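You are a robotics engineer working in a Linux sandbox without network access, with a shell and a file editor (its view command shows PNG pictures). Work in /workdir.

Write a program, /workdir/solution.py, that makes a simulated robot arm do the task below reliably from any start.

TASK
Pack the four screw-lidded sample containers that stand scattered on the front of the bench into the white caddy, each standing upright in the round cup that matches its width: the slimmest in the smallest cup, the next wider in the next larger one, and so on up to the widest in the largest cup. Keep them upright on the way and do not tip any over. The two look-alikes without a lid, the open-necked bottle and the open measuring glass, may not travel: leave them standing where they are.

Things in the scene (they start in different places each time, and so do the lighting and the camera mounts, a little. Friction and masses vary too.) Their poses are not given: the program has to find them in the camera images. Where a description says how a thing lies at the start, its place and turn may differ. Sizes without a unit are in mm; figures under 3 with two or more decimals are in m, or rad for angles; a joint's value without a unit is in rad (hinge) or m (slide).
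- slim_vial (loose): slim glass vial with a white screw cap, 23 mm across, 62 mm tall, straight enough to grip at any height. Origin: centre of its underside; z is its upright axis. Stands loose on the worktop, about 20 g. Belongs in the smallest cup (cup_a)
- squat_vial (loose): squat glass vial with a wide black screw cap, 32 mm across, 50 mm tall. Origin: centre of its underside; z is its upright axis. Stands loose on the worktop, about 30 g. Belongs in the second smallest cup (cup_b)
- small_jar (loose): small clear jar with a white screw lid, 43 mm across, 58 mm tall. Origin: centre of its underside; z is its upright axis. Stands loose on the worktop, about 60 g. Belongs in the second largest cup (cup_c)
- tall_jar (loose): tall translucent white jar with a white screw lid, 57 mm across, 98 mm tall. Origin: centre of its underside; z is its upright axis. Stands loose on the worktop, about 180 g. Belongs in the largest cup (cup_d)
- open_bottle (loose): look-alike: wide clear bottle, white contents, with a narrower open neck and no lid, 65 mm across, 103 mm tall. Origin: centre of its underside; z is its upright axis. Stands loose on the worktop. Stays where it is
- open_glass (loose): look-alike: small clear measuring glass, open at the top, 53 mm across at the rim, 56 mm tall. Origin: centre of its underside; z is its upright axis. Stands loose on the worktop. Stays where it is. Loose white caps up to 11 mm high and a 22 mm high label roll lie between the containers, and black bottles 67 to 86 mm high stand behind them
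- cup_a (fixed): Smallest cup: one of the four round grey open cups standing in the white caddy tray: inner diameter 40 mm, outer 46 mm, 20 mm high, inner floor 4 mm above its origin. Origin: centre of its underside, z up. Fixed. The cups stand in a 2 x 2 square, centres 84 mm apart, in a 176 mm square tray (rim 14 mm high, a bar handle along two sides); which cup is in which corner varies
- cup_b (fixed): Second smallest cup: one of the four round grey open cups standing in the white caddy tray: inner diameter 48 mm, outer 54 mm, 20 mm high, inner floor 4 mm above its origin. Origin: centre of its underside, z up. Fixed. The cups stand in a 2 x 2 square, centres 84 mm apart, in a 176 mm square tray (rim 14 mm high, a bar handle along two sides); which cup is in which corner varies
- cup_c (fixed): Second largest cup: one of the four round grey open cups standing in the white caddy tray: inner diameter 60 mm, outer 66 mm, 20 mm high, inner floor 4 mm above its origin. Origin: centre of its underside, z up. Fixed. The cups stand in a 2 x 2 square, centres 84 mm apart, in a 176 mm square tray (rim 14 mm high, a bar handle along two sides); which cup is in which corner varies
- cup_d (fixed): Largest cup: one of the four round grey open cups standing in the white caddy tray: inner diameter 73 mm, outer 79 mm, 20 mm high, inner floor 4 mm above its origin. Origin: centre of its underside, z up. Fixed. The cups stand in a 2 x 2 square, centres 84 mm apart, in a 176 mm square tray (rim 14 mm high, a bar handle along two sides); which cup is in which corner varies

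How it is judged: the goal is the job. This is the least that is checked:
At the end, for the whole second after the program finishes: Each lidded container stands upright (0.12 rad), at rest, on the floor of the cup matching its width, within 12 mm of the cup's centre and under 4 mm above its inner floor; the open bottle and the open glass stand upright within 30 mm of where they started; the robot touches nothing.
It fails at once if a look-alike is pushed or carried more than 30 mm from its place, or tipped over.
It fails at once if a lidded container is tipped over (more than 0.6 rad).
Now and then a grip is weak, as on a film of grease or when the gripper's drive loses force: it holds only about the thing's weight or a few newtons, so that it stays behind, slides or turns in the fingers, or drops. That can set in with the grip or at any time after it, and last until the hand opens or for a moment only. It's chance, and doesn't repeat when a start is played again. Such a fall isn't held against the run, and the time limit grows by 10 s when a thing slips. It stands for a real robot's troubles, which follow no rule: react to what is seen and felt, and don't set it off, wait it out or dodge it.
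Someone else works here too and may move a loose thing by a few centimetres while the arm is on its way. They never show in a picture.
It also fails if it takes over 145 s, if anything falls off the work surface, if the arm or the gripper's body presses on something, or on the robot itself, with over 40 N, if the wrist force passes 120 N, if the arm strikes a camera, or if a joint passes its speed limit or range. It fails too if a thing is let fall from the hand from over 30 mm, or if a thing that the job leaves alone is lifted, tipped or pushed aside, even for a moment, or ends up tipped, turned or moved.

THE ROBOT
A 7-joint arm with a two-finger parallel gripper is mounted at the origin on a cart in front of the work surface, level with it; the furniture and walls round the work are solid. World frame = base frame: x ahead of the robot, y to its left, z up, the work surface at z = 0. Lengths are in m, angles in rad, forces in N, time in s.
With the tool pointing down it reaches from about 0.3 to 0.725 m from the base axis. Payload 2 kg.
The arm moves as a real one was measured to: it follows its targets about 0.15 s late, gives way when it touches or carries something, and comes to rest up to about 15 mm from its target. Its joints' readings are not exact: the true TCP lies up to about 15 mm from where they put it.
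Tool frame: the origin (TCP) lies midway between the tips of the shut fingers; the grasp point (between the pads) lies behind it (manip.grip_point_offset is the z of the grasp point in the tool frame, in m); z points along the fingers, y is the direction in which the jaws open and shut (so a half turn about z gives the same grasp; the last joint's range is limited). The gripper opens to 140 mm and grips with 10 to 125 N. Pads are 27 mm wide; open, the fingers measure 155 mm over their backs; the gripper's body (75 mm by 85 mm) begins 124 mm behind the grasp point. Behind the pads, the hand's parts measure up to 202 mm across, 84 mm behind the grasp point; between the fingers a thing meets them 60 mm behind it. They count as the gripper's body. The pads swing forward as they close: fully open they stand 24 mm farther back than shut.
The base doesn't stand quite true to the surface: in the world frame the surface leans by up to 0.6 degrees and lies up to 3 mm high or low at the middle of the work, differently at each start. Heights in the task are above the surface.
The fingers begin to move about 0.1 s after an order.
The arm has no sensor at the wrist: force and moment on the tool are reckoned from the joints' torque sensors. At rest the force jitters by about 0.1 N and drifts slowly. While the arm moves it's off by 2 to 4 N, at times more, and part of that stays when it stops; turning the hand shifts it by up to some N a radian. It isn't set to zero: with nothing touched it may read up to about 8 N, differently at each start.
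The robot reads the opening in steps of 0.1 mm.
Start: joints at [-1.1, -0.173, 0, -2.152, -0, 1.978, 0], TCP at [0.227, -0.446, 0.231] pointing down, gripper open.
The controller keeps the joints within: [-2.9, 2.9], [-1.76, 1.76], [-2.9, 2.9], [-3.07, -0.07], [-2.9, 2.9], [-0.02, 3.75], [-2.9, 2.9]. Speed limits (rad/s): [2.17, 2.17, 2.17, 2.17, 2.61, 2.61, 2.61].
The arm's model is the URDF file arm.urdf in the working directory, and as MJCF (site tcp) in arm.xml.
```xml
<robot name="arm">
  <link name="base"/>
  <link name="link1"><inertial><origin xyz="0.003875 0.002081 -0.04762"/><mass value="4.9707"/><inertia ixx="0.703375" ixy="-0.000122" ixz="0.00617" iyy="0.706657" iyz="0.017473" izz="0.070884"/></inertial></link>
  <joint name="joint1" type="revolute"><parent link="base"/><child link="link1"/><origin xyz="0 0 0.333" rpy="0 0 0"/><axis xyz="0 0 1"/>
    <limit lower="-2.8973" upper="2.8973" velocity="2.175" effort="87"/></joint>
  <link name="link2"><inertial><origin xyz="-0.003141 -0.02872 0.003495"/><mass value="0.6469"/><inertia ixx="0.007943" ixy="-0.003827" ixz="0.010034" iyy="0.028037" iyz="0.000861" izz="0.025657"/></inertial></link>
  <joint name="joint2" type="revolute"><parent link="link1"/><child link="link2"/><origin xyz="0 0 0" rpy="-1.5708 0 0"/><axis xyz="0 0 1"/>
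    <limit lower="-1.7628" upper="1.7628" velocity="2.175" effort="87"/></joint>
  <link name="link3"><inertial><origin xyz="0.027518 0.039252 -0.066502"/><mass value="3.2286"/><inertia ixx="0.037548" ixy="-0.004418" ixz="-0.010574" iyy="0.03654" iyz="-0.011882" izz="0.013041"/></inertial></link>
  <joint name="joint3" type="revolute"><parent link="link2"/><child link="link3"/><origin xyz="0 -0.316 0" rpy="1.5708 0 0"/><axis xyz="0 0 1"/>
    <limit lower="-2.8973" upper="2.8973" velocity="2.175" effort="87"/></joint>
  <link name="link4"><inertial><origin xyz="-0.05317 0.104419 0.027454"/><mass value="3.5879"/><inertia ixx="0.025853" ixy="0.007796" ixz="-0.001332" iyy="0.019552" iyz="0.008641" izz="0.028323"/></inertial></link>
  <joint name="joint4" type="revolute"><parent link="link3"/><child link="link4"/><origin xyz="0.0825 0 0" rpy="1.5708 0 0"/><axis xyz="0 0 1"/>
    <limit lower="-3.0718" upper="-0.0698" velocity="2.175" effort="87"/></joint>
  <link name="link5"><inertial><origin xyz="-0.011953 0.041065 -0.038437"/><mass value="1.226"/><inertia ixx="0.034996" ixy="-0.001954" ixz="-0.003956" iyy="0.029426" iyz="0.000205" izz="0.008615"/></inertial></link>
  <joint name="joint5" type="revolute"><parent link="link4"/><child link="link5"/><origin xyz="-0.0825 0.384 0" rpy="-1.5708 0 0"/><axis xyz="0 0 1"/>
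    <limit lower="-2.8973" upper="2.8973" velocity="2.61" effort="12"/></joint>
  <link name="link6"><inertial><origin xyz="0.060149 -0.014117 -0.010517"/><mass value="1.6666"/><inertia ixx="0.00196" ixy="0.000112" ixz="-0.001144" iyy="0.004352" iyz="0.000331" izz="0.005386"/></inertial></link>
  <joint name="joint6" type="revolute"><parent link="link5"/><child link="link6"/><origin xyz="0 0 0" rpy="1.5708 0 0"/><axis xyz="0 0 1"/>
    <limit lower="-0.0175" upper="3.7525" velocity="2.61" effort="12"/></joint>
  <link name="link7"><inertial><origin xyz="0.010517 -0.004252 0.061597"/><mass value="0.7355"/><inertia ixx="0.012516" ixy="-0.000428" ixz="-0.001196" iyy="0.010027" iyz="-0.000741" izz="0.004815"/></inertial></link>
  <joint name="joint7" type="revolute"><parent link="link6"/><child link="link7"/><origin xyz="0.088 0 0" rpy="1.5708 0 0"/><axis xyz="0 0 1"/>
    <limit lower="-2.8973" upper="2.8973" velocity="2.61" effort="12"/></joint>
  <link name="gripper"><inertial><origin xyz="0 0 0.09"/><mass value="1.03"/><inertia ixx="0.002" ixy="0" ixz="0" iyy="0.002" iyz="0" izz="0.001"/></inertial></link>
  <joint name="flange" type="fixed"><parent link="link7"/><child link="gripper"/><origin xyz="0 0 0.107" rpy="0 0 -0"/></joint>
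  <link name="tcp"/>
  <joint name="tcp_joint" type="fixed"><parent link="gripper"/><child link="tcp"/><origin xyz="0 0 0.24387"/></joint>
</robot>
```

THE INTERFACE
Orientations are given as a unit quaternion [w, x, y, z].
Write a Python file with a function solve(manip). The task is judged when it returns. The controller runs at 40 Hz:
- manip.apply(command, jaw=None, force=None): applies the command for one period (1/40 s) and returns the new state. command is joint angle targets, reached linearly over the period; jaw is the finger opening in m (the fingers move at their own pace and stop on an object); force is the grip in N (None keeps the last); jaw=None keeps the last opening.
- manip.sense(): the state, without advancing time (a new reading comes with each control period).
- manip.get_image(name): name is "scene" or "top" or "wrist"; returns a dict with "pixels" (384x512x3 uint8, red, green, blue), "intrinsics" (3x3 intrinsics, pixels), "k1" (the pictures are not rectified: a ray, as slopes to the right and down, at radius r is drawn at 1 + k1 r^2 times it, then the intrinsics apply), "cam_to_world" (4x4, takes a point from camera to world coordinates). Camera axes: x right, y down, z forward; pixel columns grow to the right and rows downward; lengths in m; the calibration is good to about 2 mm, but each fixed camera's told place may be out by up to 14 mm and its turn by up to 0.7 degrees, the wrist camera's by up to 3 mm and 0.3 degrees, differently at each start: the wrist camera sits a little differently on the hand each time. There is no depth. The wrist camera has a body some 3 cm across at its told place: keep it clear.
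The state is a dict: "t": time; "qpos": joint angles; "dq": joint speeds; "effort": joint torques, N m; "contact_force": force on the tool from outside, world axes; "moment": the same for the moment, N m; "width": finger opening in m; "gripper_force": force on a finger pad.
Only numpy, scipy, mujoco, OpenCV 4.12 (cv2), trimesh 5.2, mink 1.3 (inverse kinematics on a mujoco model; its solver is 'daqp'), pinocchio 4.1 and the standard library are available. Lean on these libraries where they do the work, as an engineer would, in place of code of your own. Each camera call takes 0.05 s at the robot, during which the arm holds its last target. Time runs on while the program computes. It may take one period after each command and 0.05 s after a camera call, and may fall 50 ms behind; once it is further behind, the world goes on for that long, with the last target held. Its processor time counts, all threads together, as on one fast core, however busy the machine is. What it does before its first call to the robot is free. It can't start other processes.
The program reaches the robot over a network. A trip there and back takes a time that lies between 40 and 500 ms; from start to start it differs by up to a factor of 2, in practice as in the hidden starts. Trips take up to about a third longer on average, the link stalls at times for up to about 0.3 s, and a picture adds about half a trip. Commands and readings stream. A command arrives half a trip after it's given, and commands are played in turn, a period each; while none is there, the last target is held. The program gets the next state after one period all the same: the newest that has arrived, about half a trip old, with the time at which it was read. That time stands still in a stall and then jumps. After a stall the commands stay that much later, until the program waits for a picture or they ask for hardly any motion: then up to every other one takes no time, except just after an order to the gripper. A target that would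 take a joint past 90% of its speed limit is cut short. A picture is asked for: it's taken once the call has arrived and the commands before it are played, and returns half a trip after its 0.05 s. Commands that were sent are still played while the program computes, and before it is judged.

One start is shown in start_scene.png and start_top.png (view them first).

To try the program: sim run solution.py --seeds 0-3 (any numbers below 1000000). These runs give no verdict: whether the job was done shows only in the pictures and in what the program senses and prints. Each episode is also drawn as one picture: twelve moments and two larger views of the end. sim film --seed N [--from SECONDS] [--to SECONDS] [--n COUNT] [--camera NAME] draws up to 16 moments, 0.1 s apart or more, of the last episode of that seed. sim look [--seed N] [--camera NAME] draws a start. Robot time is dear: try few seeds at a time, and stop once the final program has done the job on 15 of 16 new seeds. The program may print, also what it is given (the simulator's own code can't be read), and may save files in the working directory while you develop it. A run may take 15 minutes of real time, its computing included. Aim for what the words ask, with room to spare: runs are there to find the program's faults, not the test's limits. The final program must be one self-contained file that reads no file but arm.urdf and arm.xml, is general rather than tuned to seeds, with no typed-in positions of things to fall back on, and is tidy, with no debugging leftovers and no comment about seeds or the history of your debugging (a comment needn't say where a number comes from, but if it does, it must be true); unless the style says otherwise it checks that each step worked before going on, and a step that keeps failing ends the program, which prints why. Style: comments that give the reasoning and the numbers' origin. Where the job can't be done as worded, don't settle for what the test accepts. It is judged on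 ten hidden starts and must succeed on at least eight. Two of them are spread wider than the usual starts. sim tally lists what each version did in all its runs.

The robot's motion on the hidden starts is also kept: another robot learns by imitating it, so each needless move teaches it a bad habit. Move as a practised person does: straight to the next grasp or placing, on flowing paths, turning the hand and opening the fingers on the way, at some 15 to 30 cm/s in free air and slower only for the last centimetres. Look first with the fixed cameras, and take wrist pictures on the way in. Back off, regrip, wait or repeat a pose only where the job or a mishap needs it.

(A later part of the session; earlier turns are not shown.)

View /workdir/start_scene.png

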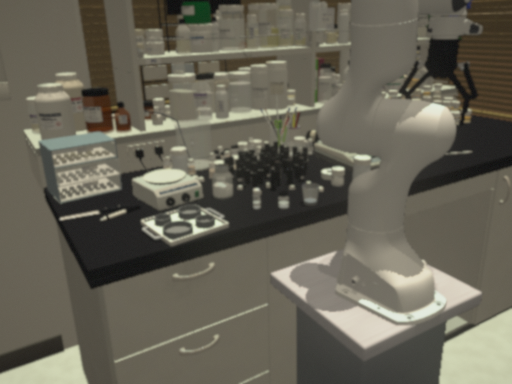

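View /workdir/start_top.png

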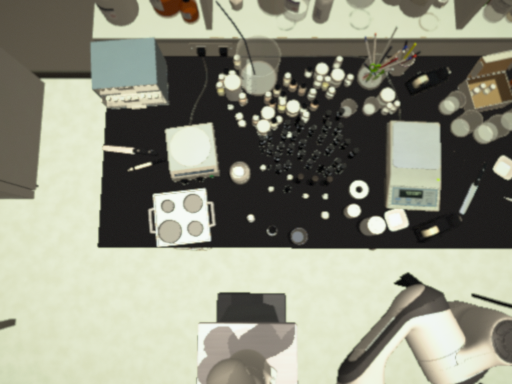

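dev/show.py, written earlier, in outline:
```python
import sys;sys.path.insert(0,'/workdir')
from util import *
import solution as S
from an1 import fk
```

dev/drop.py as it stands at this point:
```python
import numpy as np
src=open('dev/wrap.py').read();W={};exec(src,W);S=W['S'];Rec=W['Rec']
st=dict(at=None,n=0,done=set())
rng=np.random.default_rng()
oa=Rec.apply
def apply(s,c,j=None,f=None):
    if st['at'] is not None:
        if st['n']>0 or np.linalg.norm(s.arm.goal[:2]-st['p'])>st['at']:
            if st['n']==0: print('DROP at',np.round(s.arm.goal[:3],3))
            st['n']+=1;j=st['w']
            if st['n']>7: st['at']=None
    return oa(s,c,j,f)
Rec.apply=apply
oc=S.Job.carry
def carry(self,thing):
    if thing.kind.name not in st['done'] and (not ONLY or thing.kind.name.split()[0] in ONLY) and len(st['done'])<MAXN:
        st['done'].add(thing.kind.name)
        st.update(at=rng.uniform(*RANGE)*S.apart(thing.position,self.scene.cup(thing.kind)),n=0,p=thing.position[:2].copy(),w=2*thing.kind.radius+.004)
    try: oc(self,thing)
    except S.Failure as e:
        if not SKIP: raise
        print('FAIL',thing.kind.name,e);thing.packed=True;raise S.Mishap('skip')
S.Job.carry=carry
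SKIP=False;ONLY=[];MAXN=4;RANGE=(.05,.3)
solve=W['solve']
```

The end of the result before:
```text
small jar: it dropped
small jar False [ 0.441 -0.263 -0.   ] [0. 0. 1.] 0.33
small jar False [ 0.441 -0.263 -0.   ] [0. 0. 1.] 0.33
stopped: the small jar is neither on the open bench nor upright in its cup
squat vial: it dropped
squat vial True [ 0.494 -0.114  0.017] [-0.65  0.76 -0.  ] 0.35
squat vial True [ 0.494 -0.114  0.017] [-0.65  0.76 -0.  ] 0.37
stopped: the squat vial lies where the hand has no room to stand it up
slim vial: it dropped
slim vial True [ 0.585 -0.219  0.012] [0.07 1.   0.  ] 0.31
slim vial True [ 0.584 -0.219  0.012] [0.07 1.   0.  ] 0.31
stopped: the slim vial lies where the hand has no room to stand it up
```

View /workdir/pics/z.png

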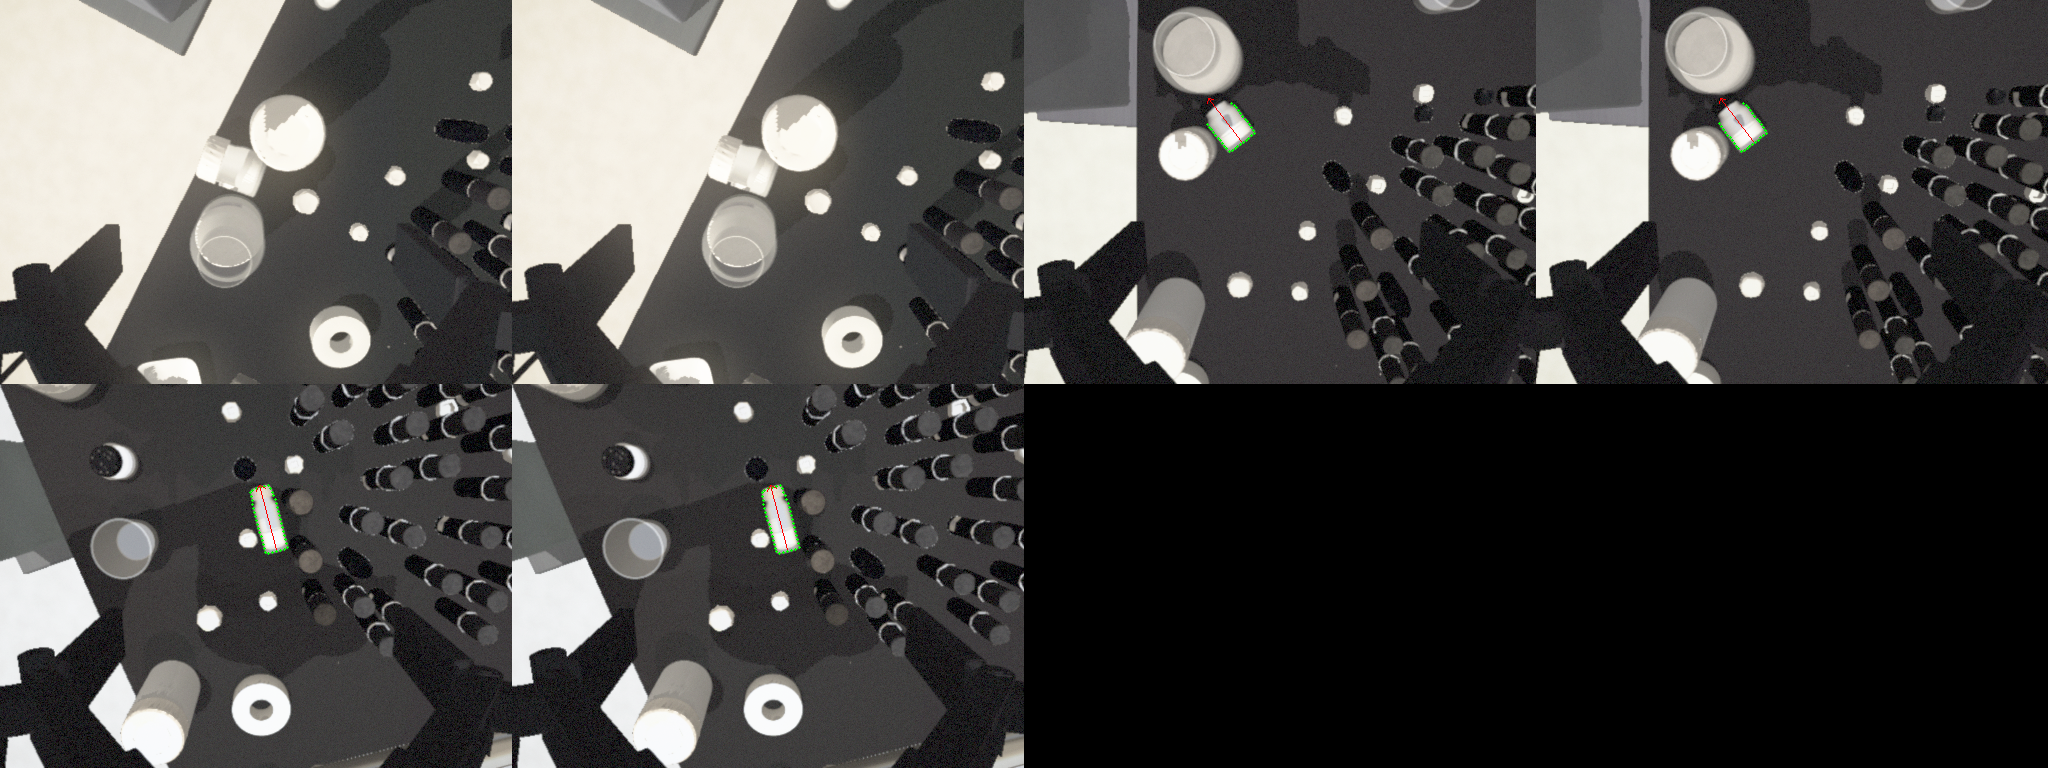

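```bash
cd /workdir; cat > dev/topple.py <<'E'
import numpy as np
src=open('dev/wrap.py').read();W={};exec(src,W);S=W['S']
done=set();rng=np.random.default_rng()
ONLY=['squat','small','slim','tall']
oc=S.Job.carry
def carry(self,thing):
    k=thing.kind;arm=self.arm;sc=self.scene
    if k.name in done or k.name.split()[0] not in ONLY: return oc(self,thing)
    done.add(k.name);d=sc.obstacles(thing)
    sp=[p for p in sc.free_spots(thing) if sc.inside_bench(p)>.07]
    if not sp: return oc(self,thing)
    p=max(sp,key=lambda p:(S.apart(d,p)-d[:,2]).min());print('spot',p.round(3),(S.apart(d,p)-d[:,2]).min().round(3))
    yaw=rng.choice([-1.4,1.4,1.2,-1.2,.5]);g=np.r_[p[:2],k.radius+.6*k.grip_height+.008,yaw,rng.choice([-1,1])*.9]
    arm.follow(S.timed(self.over_and_down(g,arm.goal),.015,.2,.05));self.open_to(2*k.radius+.02);arm.hold(.5)
    r=np.r_[g[:2],.16,g[3:]];arm.follow(S.timed([g,r,np.r_[r[:4],0]],.015,.2))
    thing.frame,thing.lost=S.pose(p),True
    raise S.Mishap('toppled')
S.Job.carry=carry
solve=W['solve']
E
sim run dev/topple.py --seeds 27-28 | tee /tmp/o
```

```text
seed 27: ran (59.7 s, 2.22 s of it while the program computed)
  peaks (forces smoothed over 0.04 s; joint_speed as a share of its limit): {'wrist_N': 11.71, 'joint_speed': 0.93}; upsets: ['slim_vial was moved 32 mm at 2.5 s']
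  printed:
    spot [ 0.48  -0.15   0.001] 0.077
    small jar: toppled
    spot [0.54  0.06  0.001] 0.077
    squat vial: toppled
    squat vial: it is not where it was expected
    stopped: the squat vial lies where the hand has no room to stand it up
    tag 8415
seed 28: ran (15.91 s, 0.82 s of it while the program computed)
  peaks (forces smoothed over 0.04 s; joint_speed as a share of its limit): {'wrist_N': 10.84, 'joint_speed': 1.01}
  printed:
    spot [ 0.57  -0.36  -0.001] 0.078
    slim vial: toppled
    slim vial: it is not where it was expected
    stopped: the slim vial lies where the hand has no room to stand it up
    tag 9069
seed 27 drawn, picture: /workdir/pics/film_88_27.png
seed 28 drawn, picture: /workdir/pics/film_88_28.png
2 run
```

```bash
cd /workdir/dev; python show.py 8415 9069; cd ..; sim film --seed 27 --from 6 --to 28 --n 16 --camera scene
```

View /workdir/pics/r8415.png

View /workdir/pics/r9069.png

```text
== 8415
approach  small jar     0-  77 t=  2.9 goal[ 482.6 -145.   125. ] yaw -1.44 pos[ 474.2 -145.     0.7] err[-1.  -1.5 -0.3] sup[1.0, 1.0]
grasp     small jar    77- 125 t=  4.1 goal[ 474.2 -145.    27.7] yaw -1.44 inhand[-0.4 -2.3 27.2] err[-0.9 -0.8 -0.1] w 37.5 F 30 sup[1.0]
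carry     small jar   125- 423 t= 11.8 goal[ 480. -150.  160.] yaw 1.20 w 36.4..63.0 Fmin 0 zmax 160
stand_up  small jar   468- 879 t= 24.7 goal[ 455.5 -186.1  160. ] yaw 2.00 sup[1.0]
retrieve  small jar   423- 879 t= 24.7 goal[ 455.5 -186.1  160. ] yaw 2.00 sup[1.0]
approach  small jar   879- 911 t= 25.8 goal[ 450.  -180.    88.7] yaw 1.62 pos[ 457.7 -179.5    0.5] err[-1.8  0.8 -0.7] sup[1.0]
grasp     small jar   911- 952 t= 26.8 goal[ 457.7 -179.5   27.5] yaw 1.62 inhand[-0.5 -1.3 26.5] err[-1.7  0.5 -0.8] w 37.6 F 30 sup[1.0]
carry     small jar   952-1051 t= 29.5 goal[549.2 298.4  83.3] yaw 1.62 w 37.6..37.6 Fmin 30 zmax 125
set_down  small jar  1051-1105 t= 31.1 goal[546.5 296.3  40.8] yaw 1.62 off[-0.9  0.3  0. ] caddy[499.2 258.1   1. ] dF 9.7 sup[0.8, 0.8]
approach  squat vial 1105-1171 t= 32.9 goal[463.6  37.5  80. ] yaw 1.62 pos[456.9  37.6   0.7] err[-2.1 -0.1  0. ] sup[0.98, 0.92]
grasp     squat vial 1171-1211 t= 34.0 goal[456.9  37.6  25.7] yaw 1.62 inhand[ 1.  -2.2 24.5] err[-1.2 -0.7 -0.8] w 28.8 F 30 sup[0.79]
carry     squat vial 1211-1464 t= 40.6 goal[540.  60. 160.] yaw 1.40 w 28.8..52.0 Fmin 0 zmax 160
stand_up  squat vial 1511-1919 t= 53.4 goal[573.6  86.9 160. ] yaw 2.00 sup[0.52]
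retrieve  squat vial 1464-1919 t= 53.4 goal[573.6  86.9 160. ] yaw 2.00 sup[0.52]
approach  squat vial 1919-1972 t= 55.1 goal[570.   90.   80.7] yaw 0.81 pos[570.   90.    0.7] err[-0.1  0.3 -1.3] sup[0.19, 0.26]
stand_up  squat vial 2049-2049 t= 57.8 goal[570.  90. 180.] yaw 0.81 sup[0.68, 0.53, 0.54]
retrieve  squat vial 1972-2049 t= 57.8 goal[570.  90. 180.] yaw 0.81 sup[0.68, 0.53, 0.54]
== 9069
approach  slim vial     0-  59 t=  2.3 goal[ 442.6 -306.9   92. ] yaw -1.09 pos[ 436.8 -326.6   -0.9] err[-0.9 -1.6 -0.1] sup[1.0, 1.0, 0.24]
grasp     slim vial    59- 104 t=  3.4 goal[ 436.8 -326.6   26.1] yaw -1.09 inhand[-0.1  1.4 26.9] err[-0.4 -0.8 -0.3] w 20.6 F 30 sup[1.0]
carry     slim vial   104- 362 t= 10.0 goal[ 570. -360.  160.] yaw -1.20 w 20.6..43.0 Fmin 0 zmax 160
retrieve  slim vial   362- 397 t= 10.9 goal[ 549.6 -347.1  180. ] yaw -1.20 sup[0.4, 0.27, 0.45]
approach  slim vial   397- 438 t= 12.6 goal[ 497.2 -263.2  125. ] yaw -0.59 pos[ 497.2 -263.2   -0.6] err[-0.5 -0.2 -0.4] sup[0.6, 0.19, 0.6]
stand_up  slim vial   487- 487 t= 14.1 goal[ 497.2 -263.2  180. ] yaw -0.59 sup[0.95, 0.11, 0.91]
retrieve  slim vial   438- 487 t= 14.1 goal[ 497.2 -263.2  180. ] yaw -0.59 sup[0.95, 0.11, 0.91]
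picture: /workdir/pics/part_0_27.png
```

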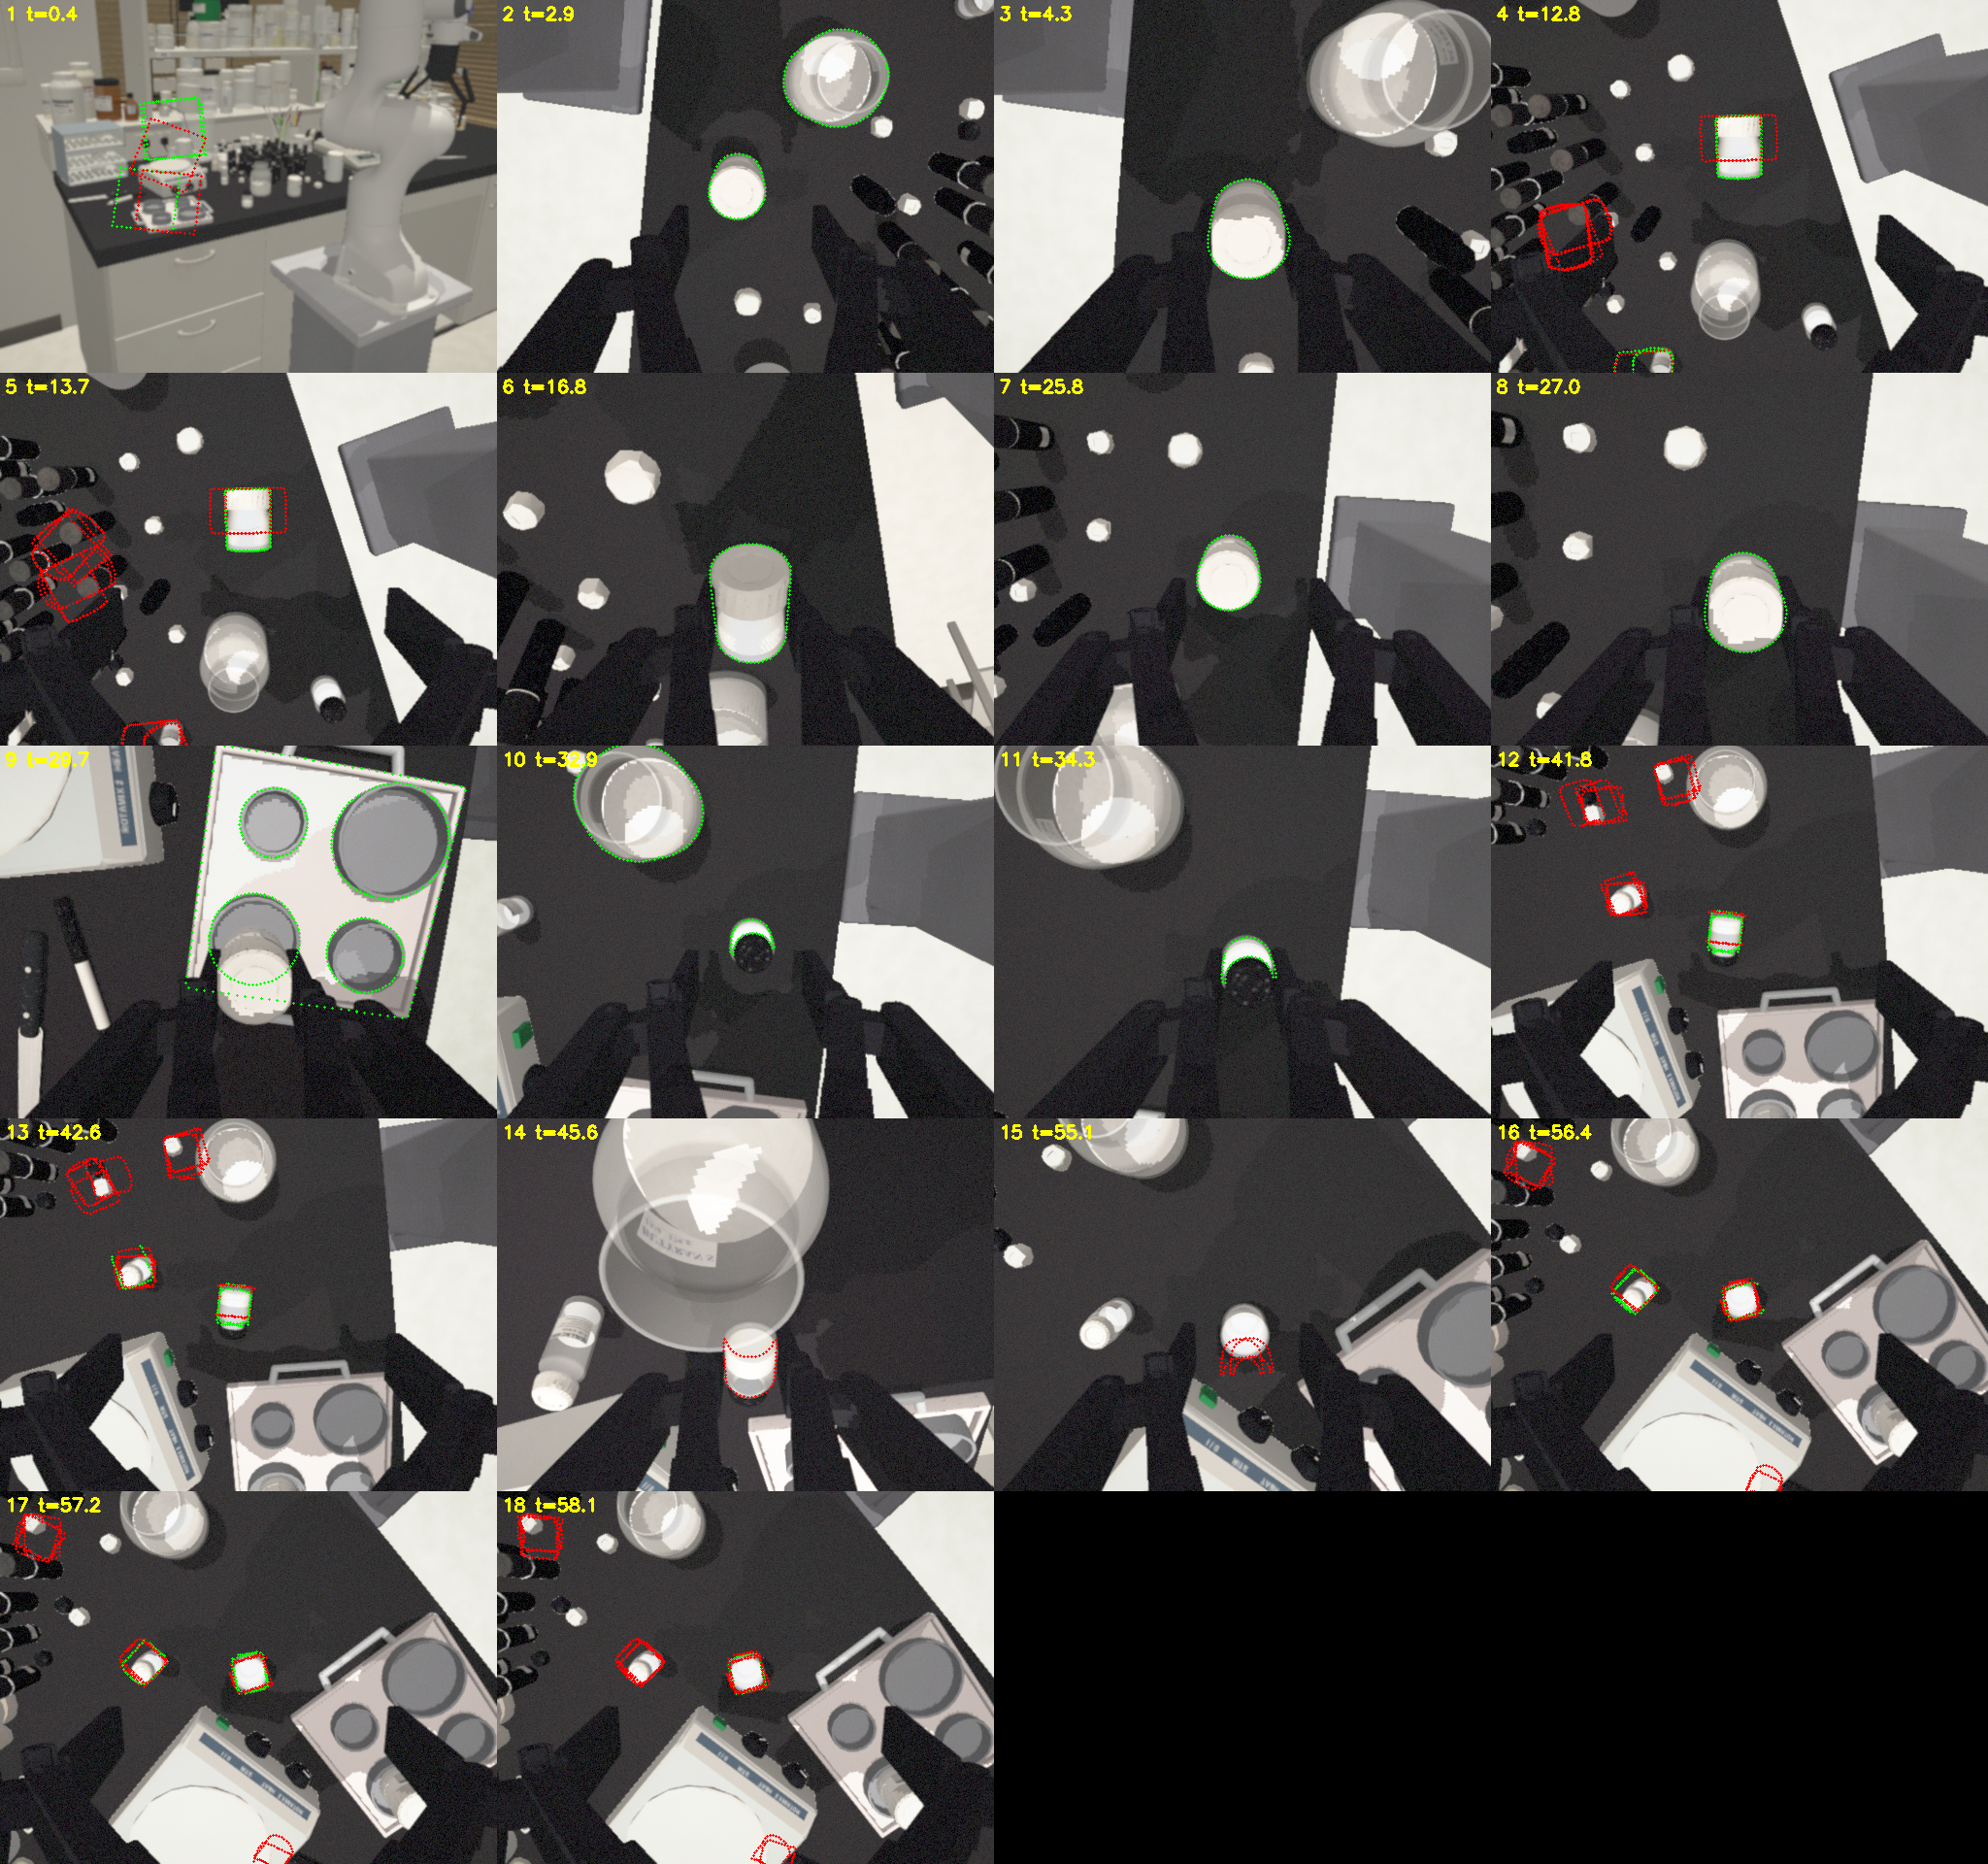

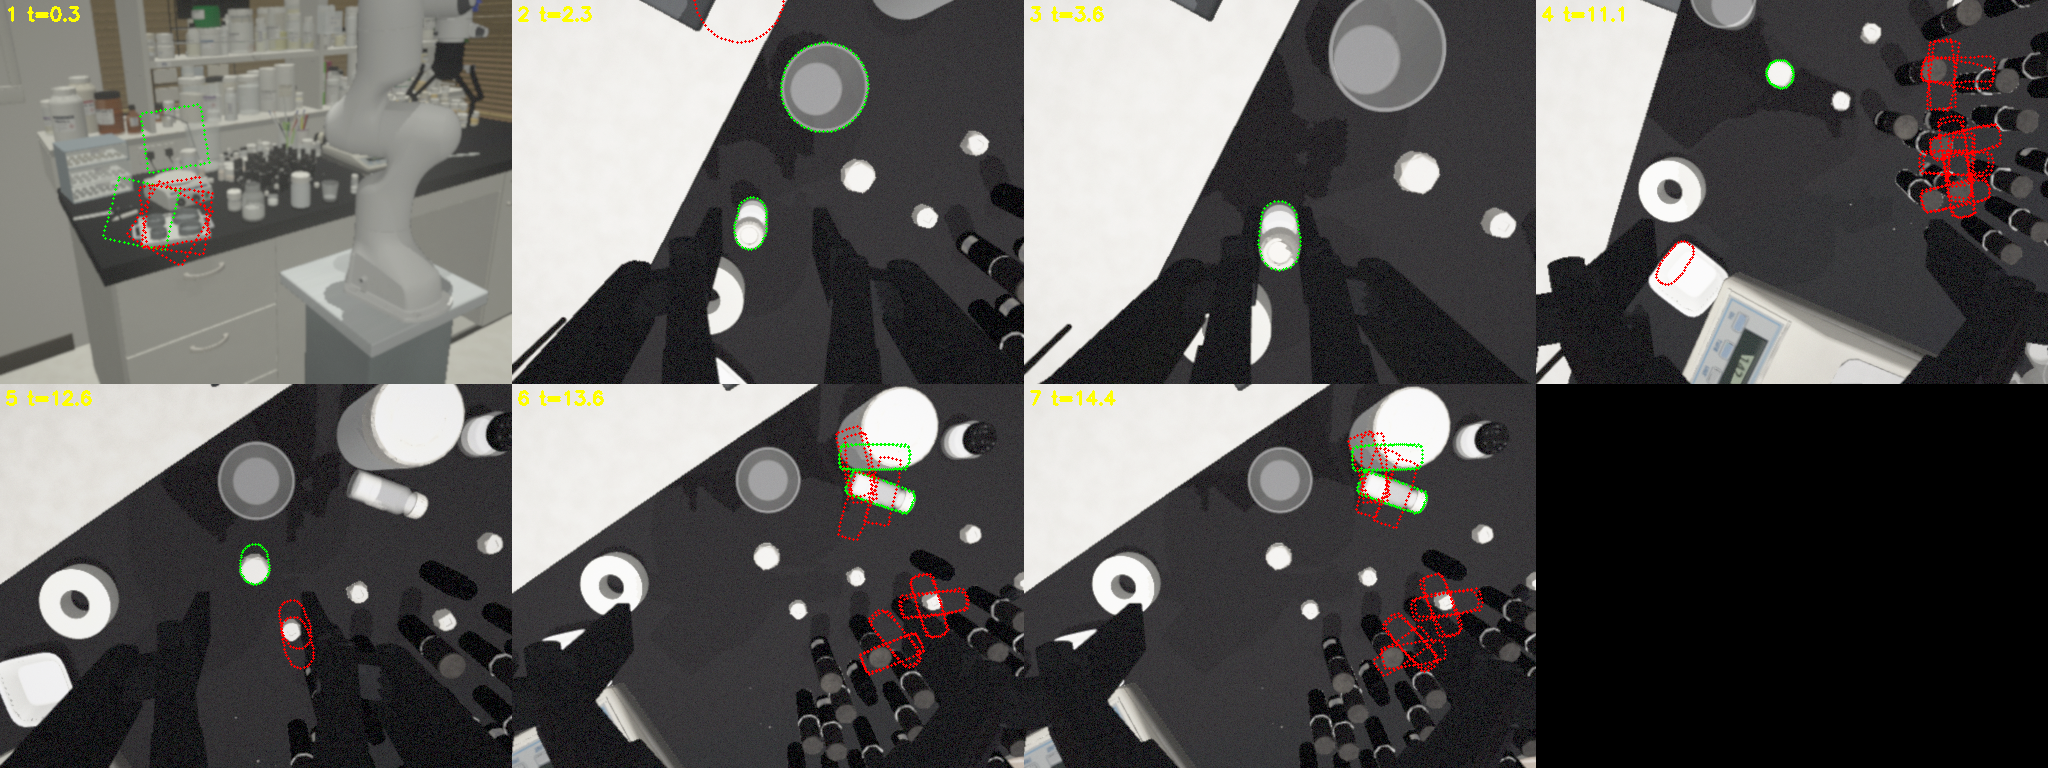

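```bash
cd /workdir/dev; cat > st.py <<'E'
from show import *
import glob,os
# joint speed
log,pics,ev,fits=pickle.load(open('../data/run_8415.pkl','rb'))
v=np.array([abs(l[2]['dq'])/np.array([2.17]*4+[2.61]*3) for l in log]);print([(i,v[i].argmax(),round(v[i].max(),2)) for i in range(0,len(v),4) if v[i].max()>.6])
# axis profiles of lying things
for tag,i,kind in(('8415',12,S.SQUAT),('8415',13,S.SQUAT),('8415',4,S.SMALL),('9069',6,S.SLIM)):
    log,pics,ev,fits=pickle.load(open(f'../data/run_{tag}.pkl','rb'))
    f=max((f for f in fits if f[0]==i),key=lambda f:f[3]);view=S.View(dict(pics[i][2],cam_to_world=f[1]),True)
    z=np.arange(-12,kind.height*1e3+8,3)*1e-3
    P=np.array([[[x,y,zz] for y in(-.004,0,.004) for x in (0,)] for zz in z]);c=S.sample(view.colour,view.project(S.transform(f[2],P))).mean(1)
    print(kind.name,f[3],[round(g[3],2) for g in fits if g[0]==i]);print((z*1e3).astype(int));print(c.mean(1).astype(int));print((100*c[:,0]/c[:,2]).astype(int))
R={}
for p in sorted(glob.glob('../data/run_*.pkl'),key=os.path.getmtime):
    try: log,pics,ev,fits=pickle.load(open(p,'rb'))
    except Exception: continue
    for name,a,b,npic,kind,fr,ih,cad,cup in ev:
        if name in('approach','grasp'):
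            fs=[f for f in fits if f[0]==npic-1 and S.apart(f[2][:3,3],fr[:3,3])<.008]
            if fs: R.setdefault((name,kind),[]).append((p,npic-1,fs[0][1],fr))
pickle.dump(R,open('/tmp/R.pkl','wb'));print({k:len(v) for k,v in R.items()})
E
python st.py
```

```text
[(216, np.int64(6), np.float64(0.65)), (220, np.int64(6), np.float64(0.7)), (224, np.int64(6), np.float64(0.76)), (228, np.int64(6), np.float64(0.79)), (232, np.int64(6), np.float64(0.8)), (236, np.int64(6), np.float64(0.81)), (240, np.int64(6), np.float64(0.83)), (244, np.int64(6), np.float64(0.88)), (248, np.int64(0), np.float64(0.66)), (252, np.int64(0), np.float64(0.86)), (256, np.int64(0), np.float64(0.89)), (260, np.int64(0), np.float64(0.9)), (264, np.int64(0), np.float64(0.73)), (268, np.int64(0), np.float64(0.73)), (828, np.int64(0), np.float64(0.72)), (832, np.int64(0), np.float64(0.84)), (836, np.int64(4), np.float64(0.85)), (844, np.int64(2), np.float64(0.75)), (848, np.int64(2), np.float64(0.93)), (1948, np.int64(6), np.float64(0.64)), (1952, np.int64(6), np.float64(0.64)), (1956, np.int64(6), np.float64(0.63)), (1960, np.int64(6), np.float64(0.63))]
squat vial 0.85 [0.58, 0.85, 0.58, 0.66, 0.49, 0.35, 0.38, 0.54, 0.36, 0.28, 0.31, 0.31, 0.29, 0.22, 0.27, 0.29]
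[-12  -9  -6  -3   0   3   6   9  12  15  18  21  24  27  30  33  36  39  42  45  48  51  54  57]
[ 33 197 198 197 205 204 207 206 212 247 247 245 244 210 156  85  31  27  27  26  27  29  26  26]
[ 98  99 100 100  97  97  96  96  96  99  99  99 101 101 106 107 106  96 104 100  96 107  98 102]
squat vial 0.85 [0.58, 0.85, 0.58, 0.63, 0.56, 0.46, 0.47, 0.62, 0.32, 0.26, 0.35, 0.31, 0.29, 0.29, 0.15, 0.29]
[-12  -9  -6  -3   0   3   6   9  12  15  18  21  24  27  30  33  36  39  42  45  48  51  54  57]
[ 33 198 197 198 204 204 204 206 214 247 247 244 244 210 157  86  31  26  26  25  27  27  30  25]
[100  98  99 100  97  98  96  96  96  99  99  99 101 101 107 107 104 100 106 101 101 103 105  98]
small jar 0.9615384615384616 [0.94, 0.4, 0.96, 0.46, 0.6, 0.62, 0.53, 0.75, 0.35, 0.41, 0.39, 0.41, 0.48, 0.44, 0.36, 0.33]
[-12  -9  -6  -3   0   3   6   9  12  15  18  21  24  27  30  33  36  39  42  45  48  51  54  57  60  63]
[ 25  24  31 182 202 224 225 225 225 224 227 233 232 232 232 232 235 241 241 239 239 240 235  62  27  30]
[102 107 104  98  98  99 100  99  99 100  98  97  97  97  97  97 101 105 105 106 106 105 107 110  96 101]
slim vial 0.9767441860465116 [0.98, 0.09, 0.91, 0.35, 0.23, 0.62, 0.48, 0.67, 0.38, 0.38, 0.44, 0.36, 0.27, 0.4, 0.38, 0.43]
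[-12  -9  -6  -3   0   3   6   9  12  15  18  21  24  27  30  33  36  39  42  45  48  51  54  57  60  63  66  69]
[ 18  16  18  29  65 179 235 245 245 245 244 243 202 200 200 199 200 199 196 195 217 229 218 245 245 217  32  30]
[ 99  95 102  99 101 101 101 100 100 100 100 100  99  99  99  99  99  99 100 100 101 101 102 101 101 104  99 101]
{('approach', 'slim vial'): 20, ('grasp', 'slim vial'): 20, ('approach', 'small jar'): 24, ('grasp', 'small jar'): 24, ('approach', 'squat vial'): 22, ('grasp', 'squat vial'): 22, ('approach', 'tall jar'): 19, ('grasp', 'tall jar'): 19}
```

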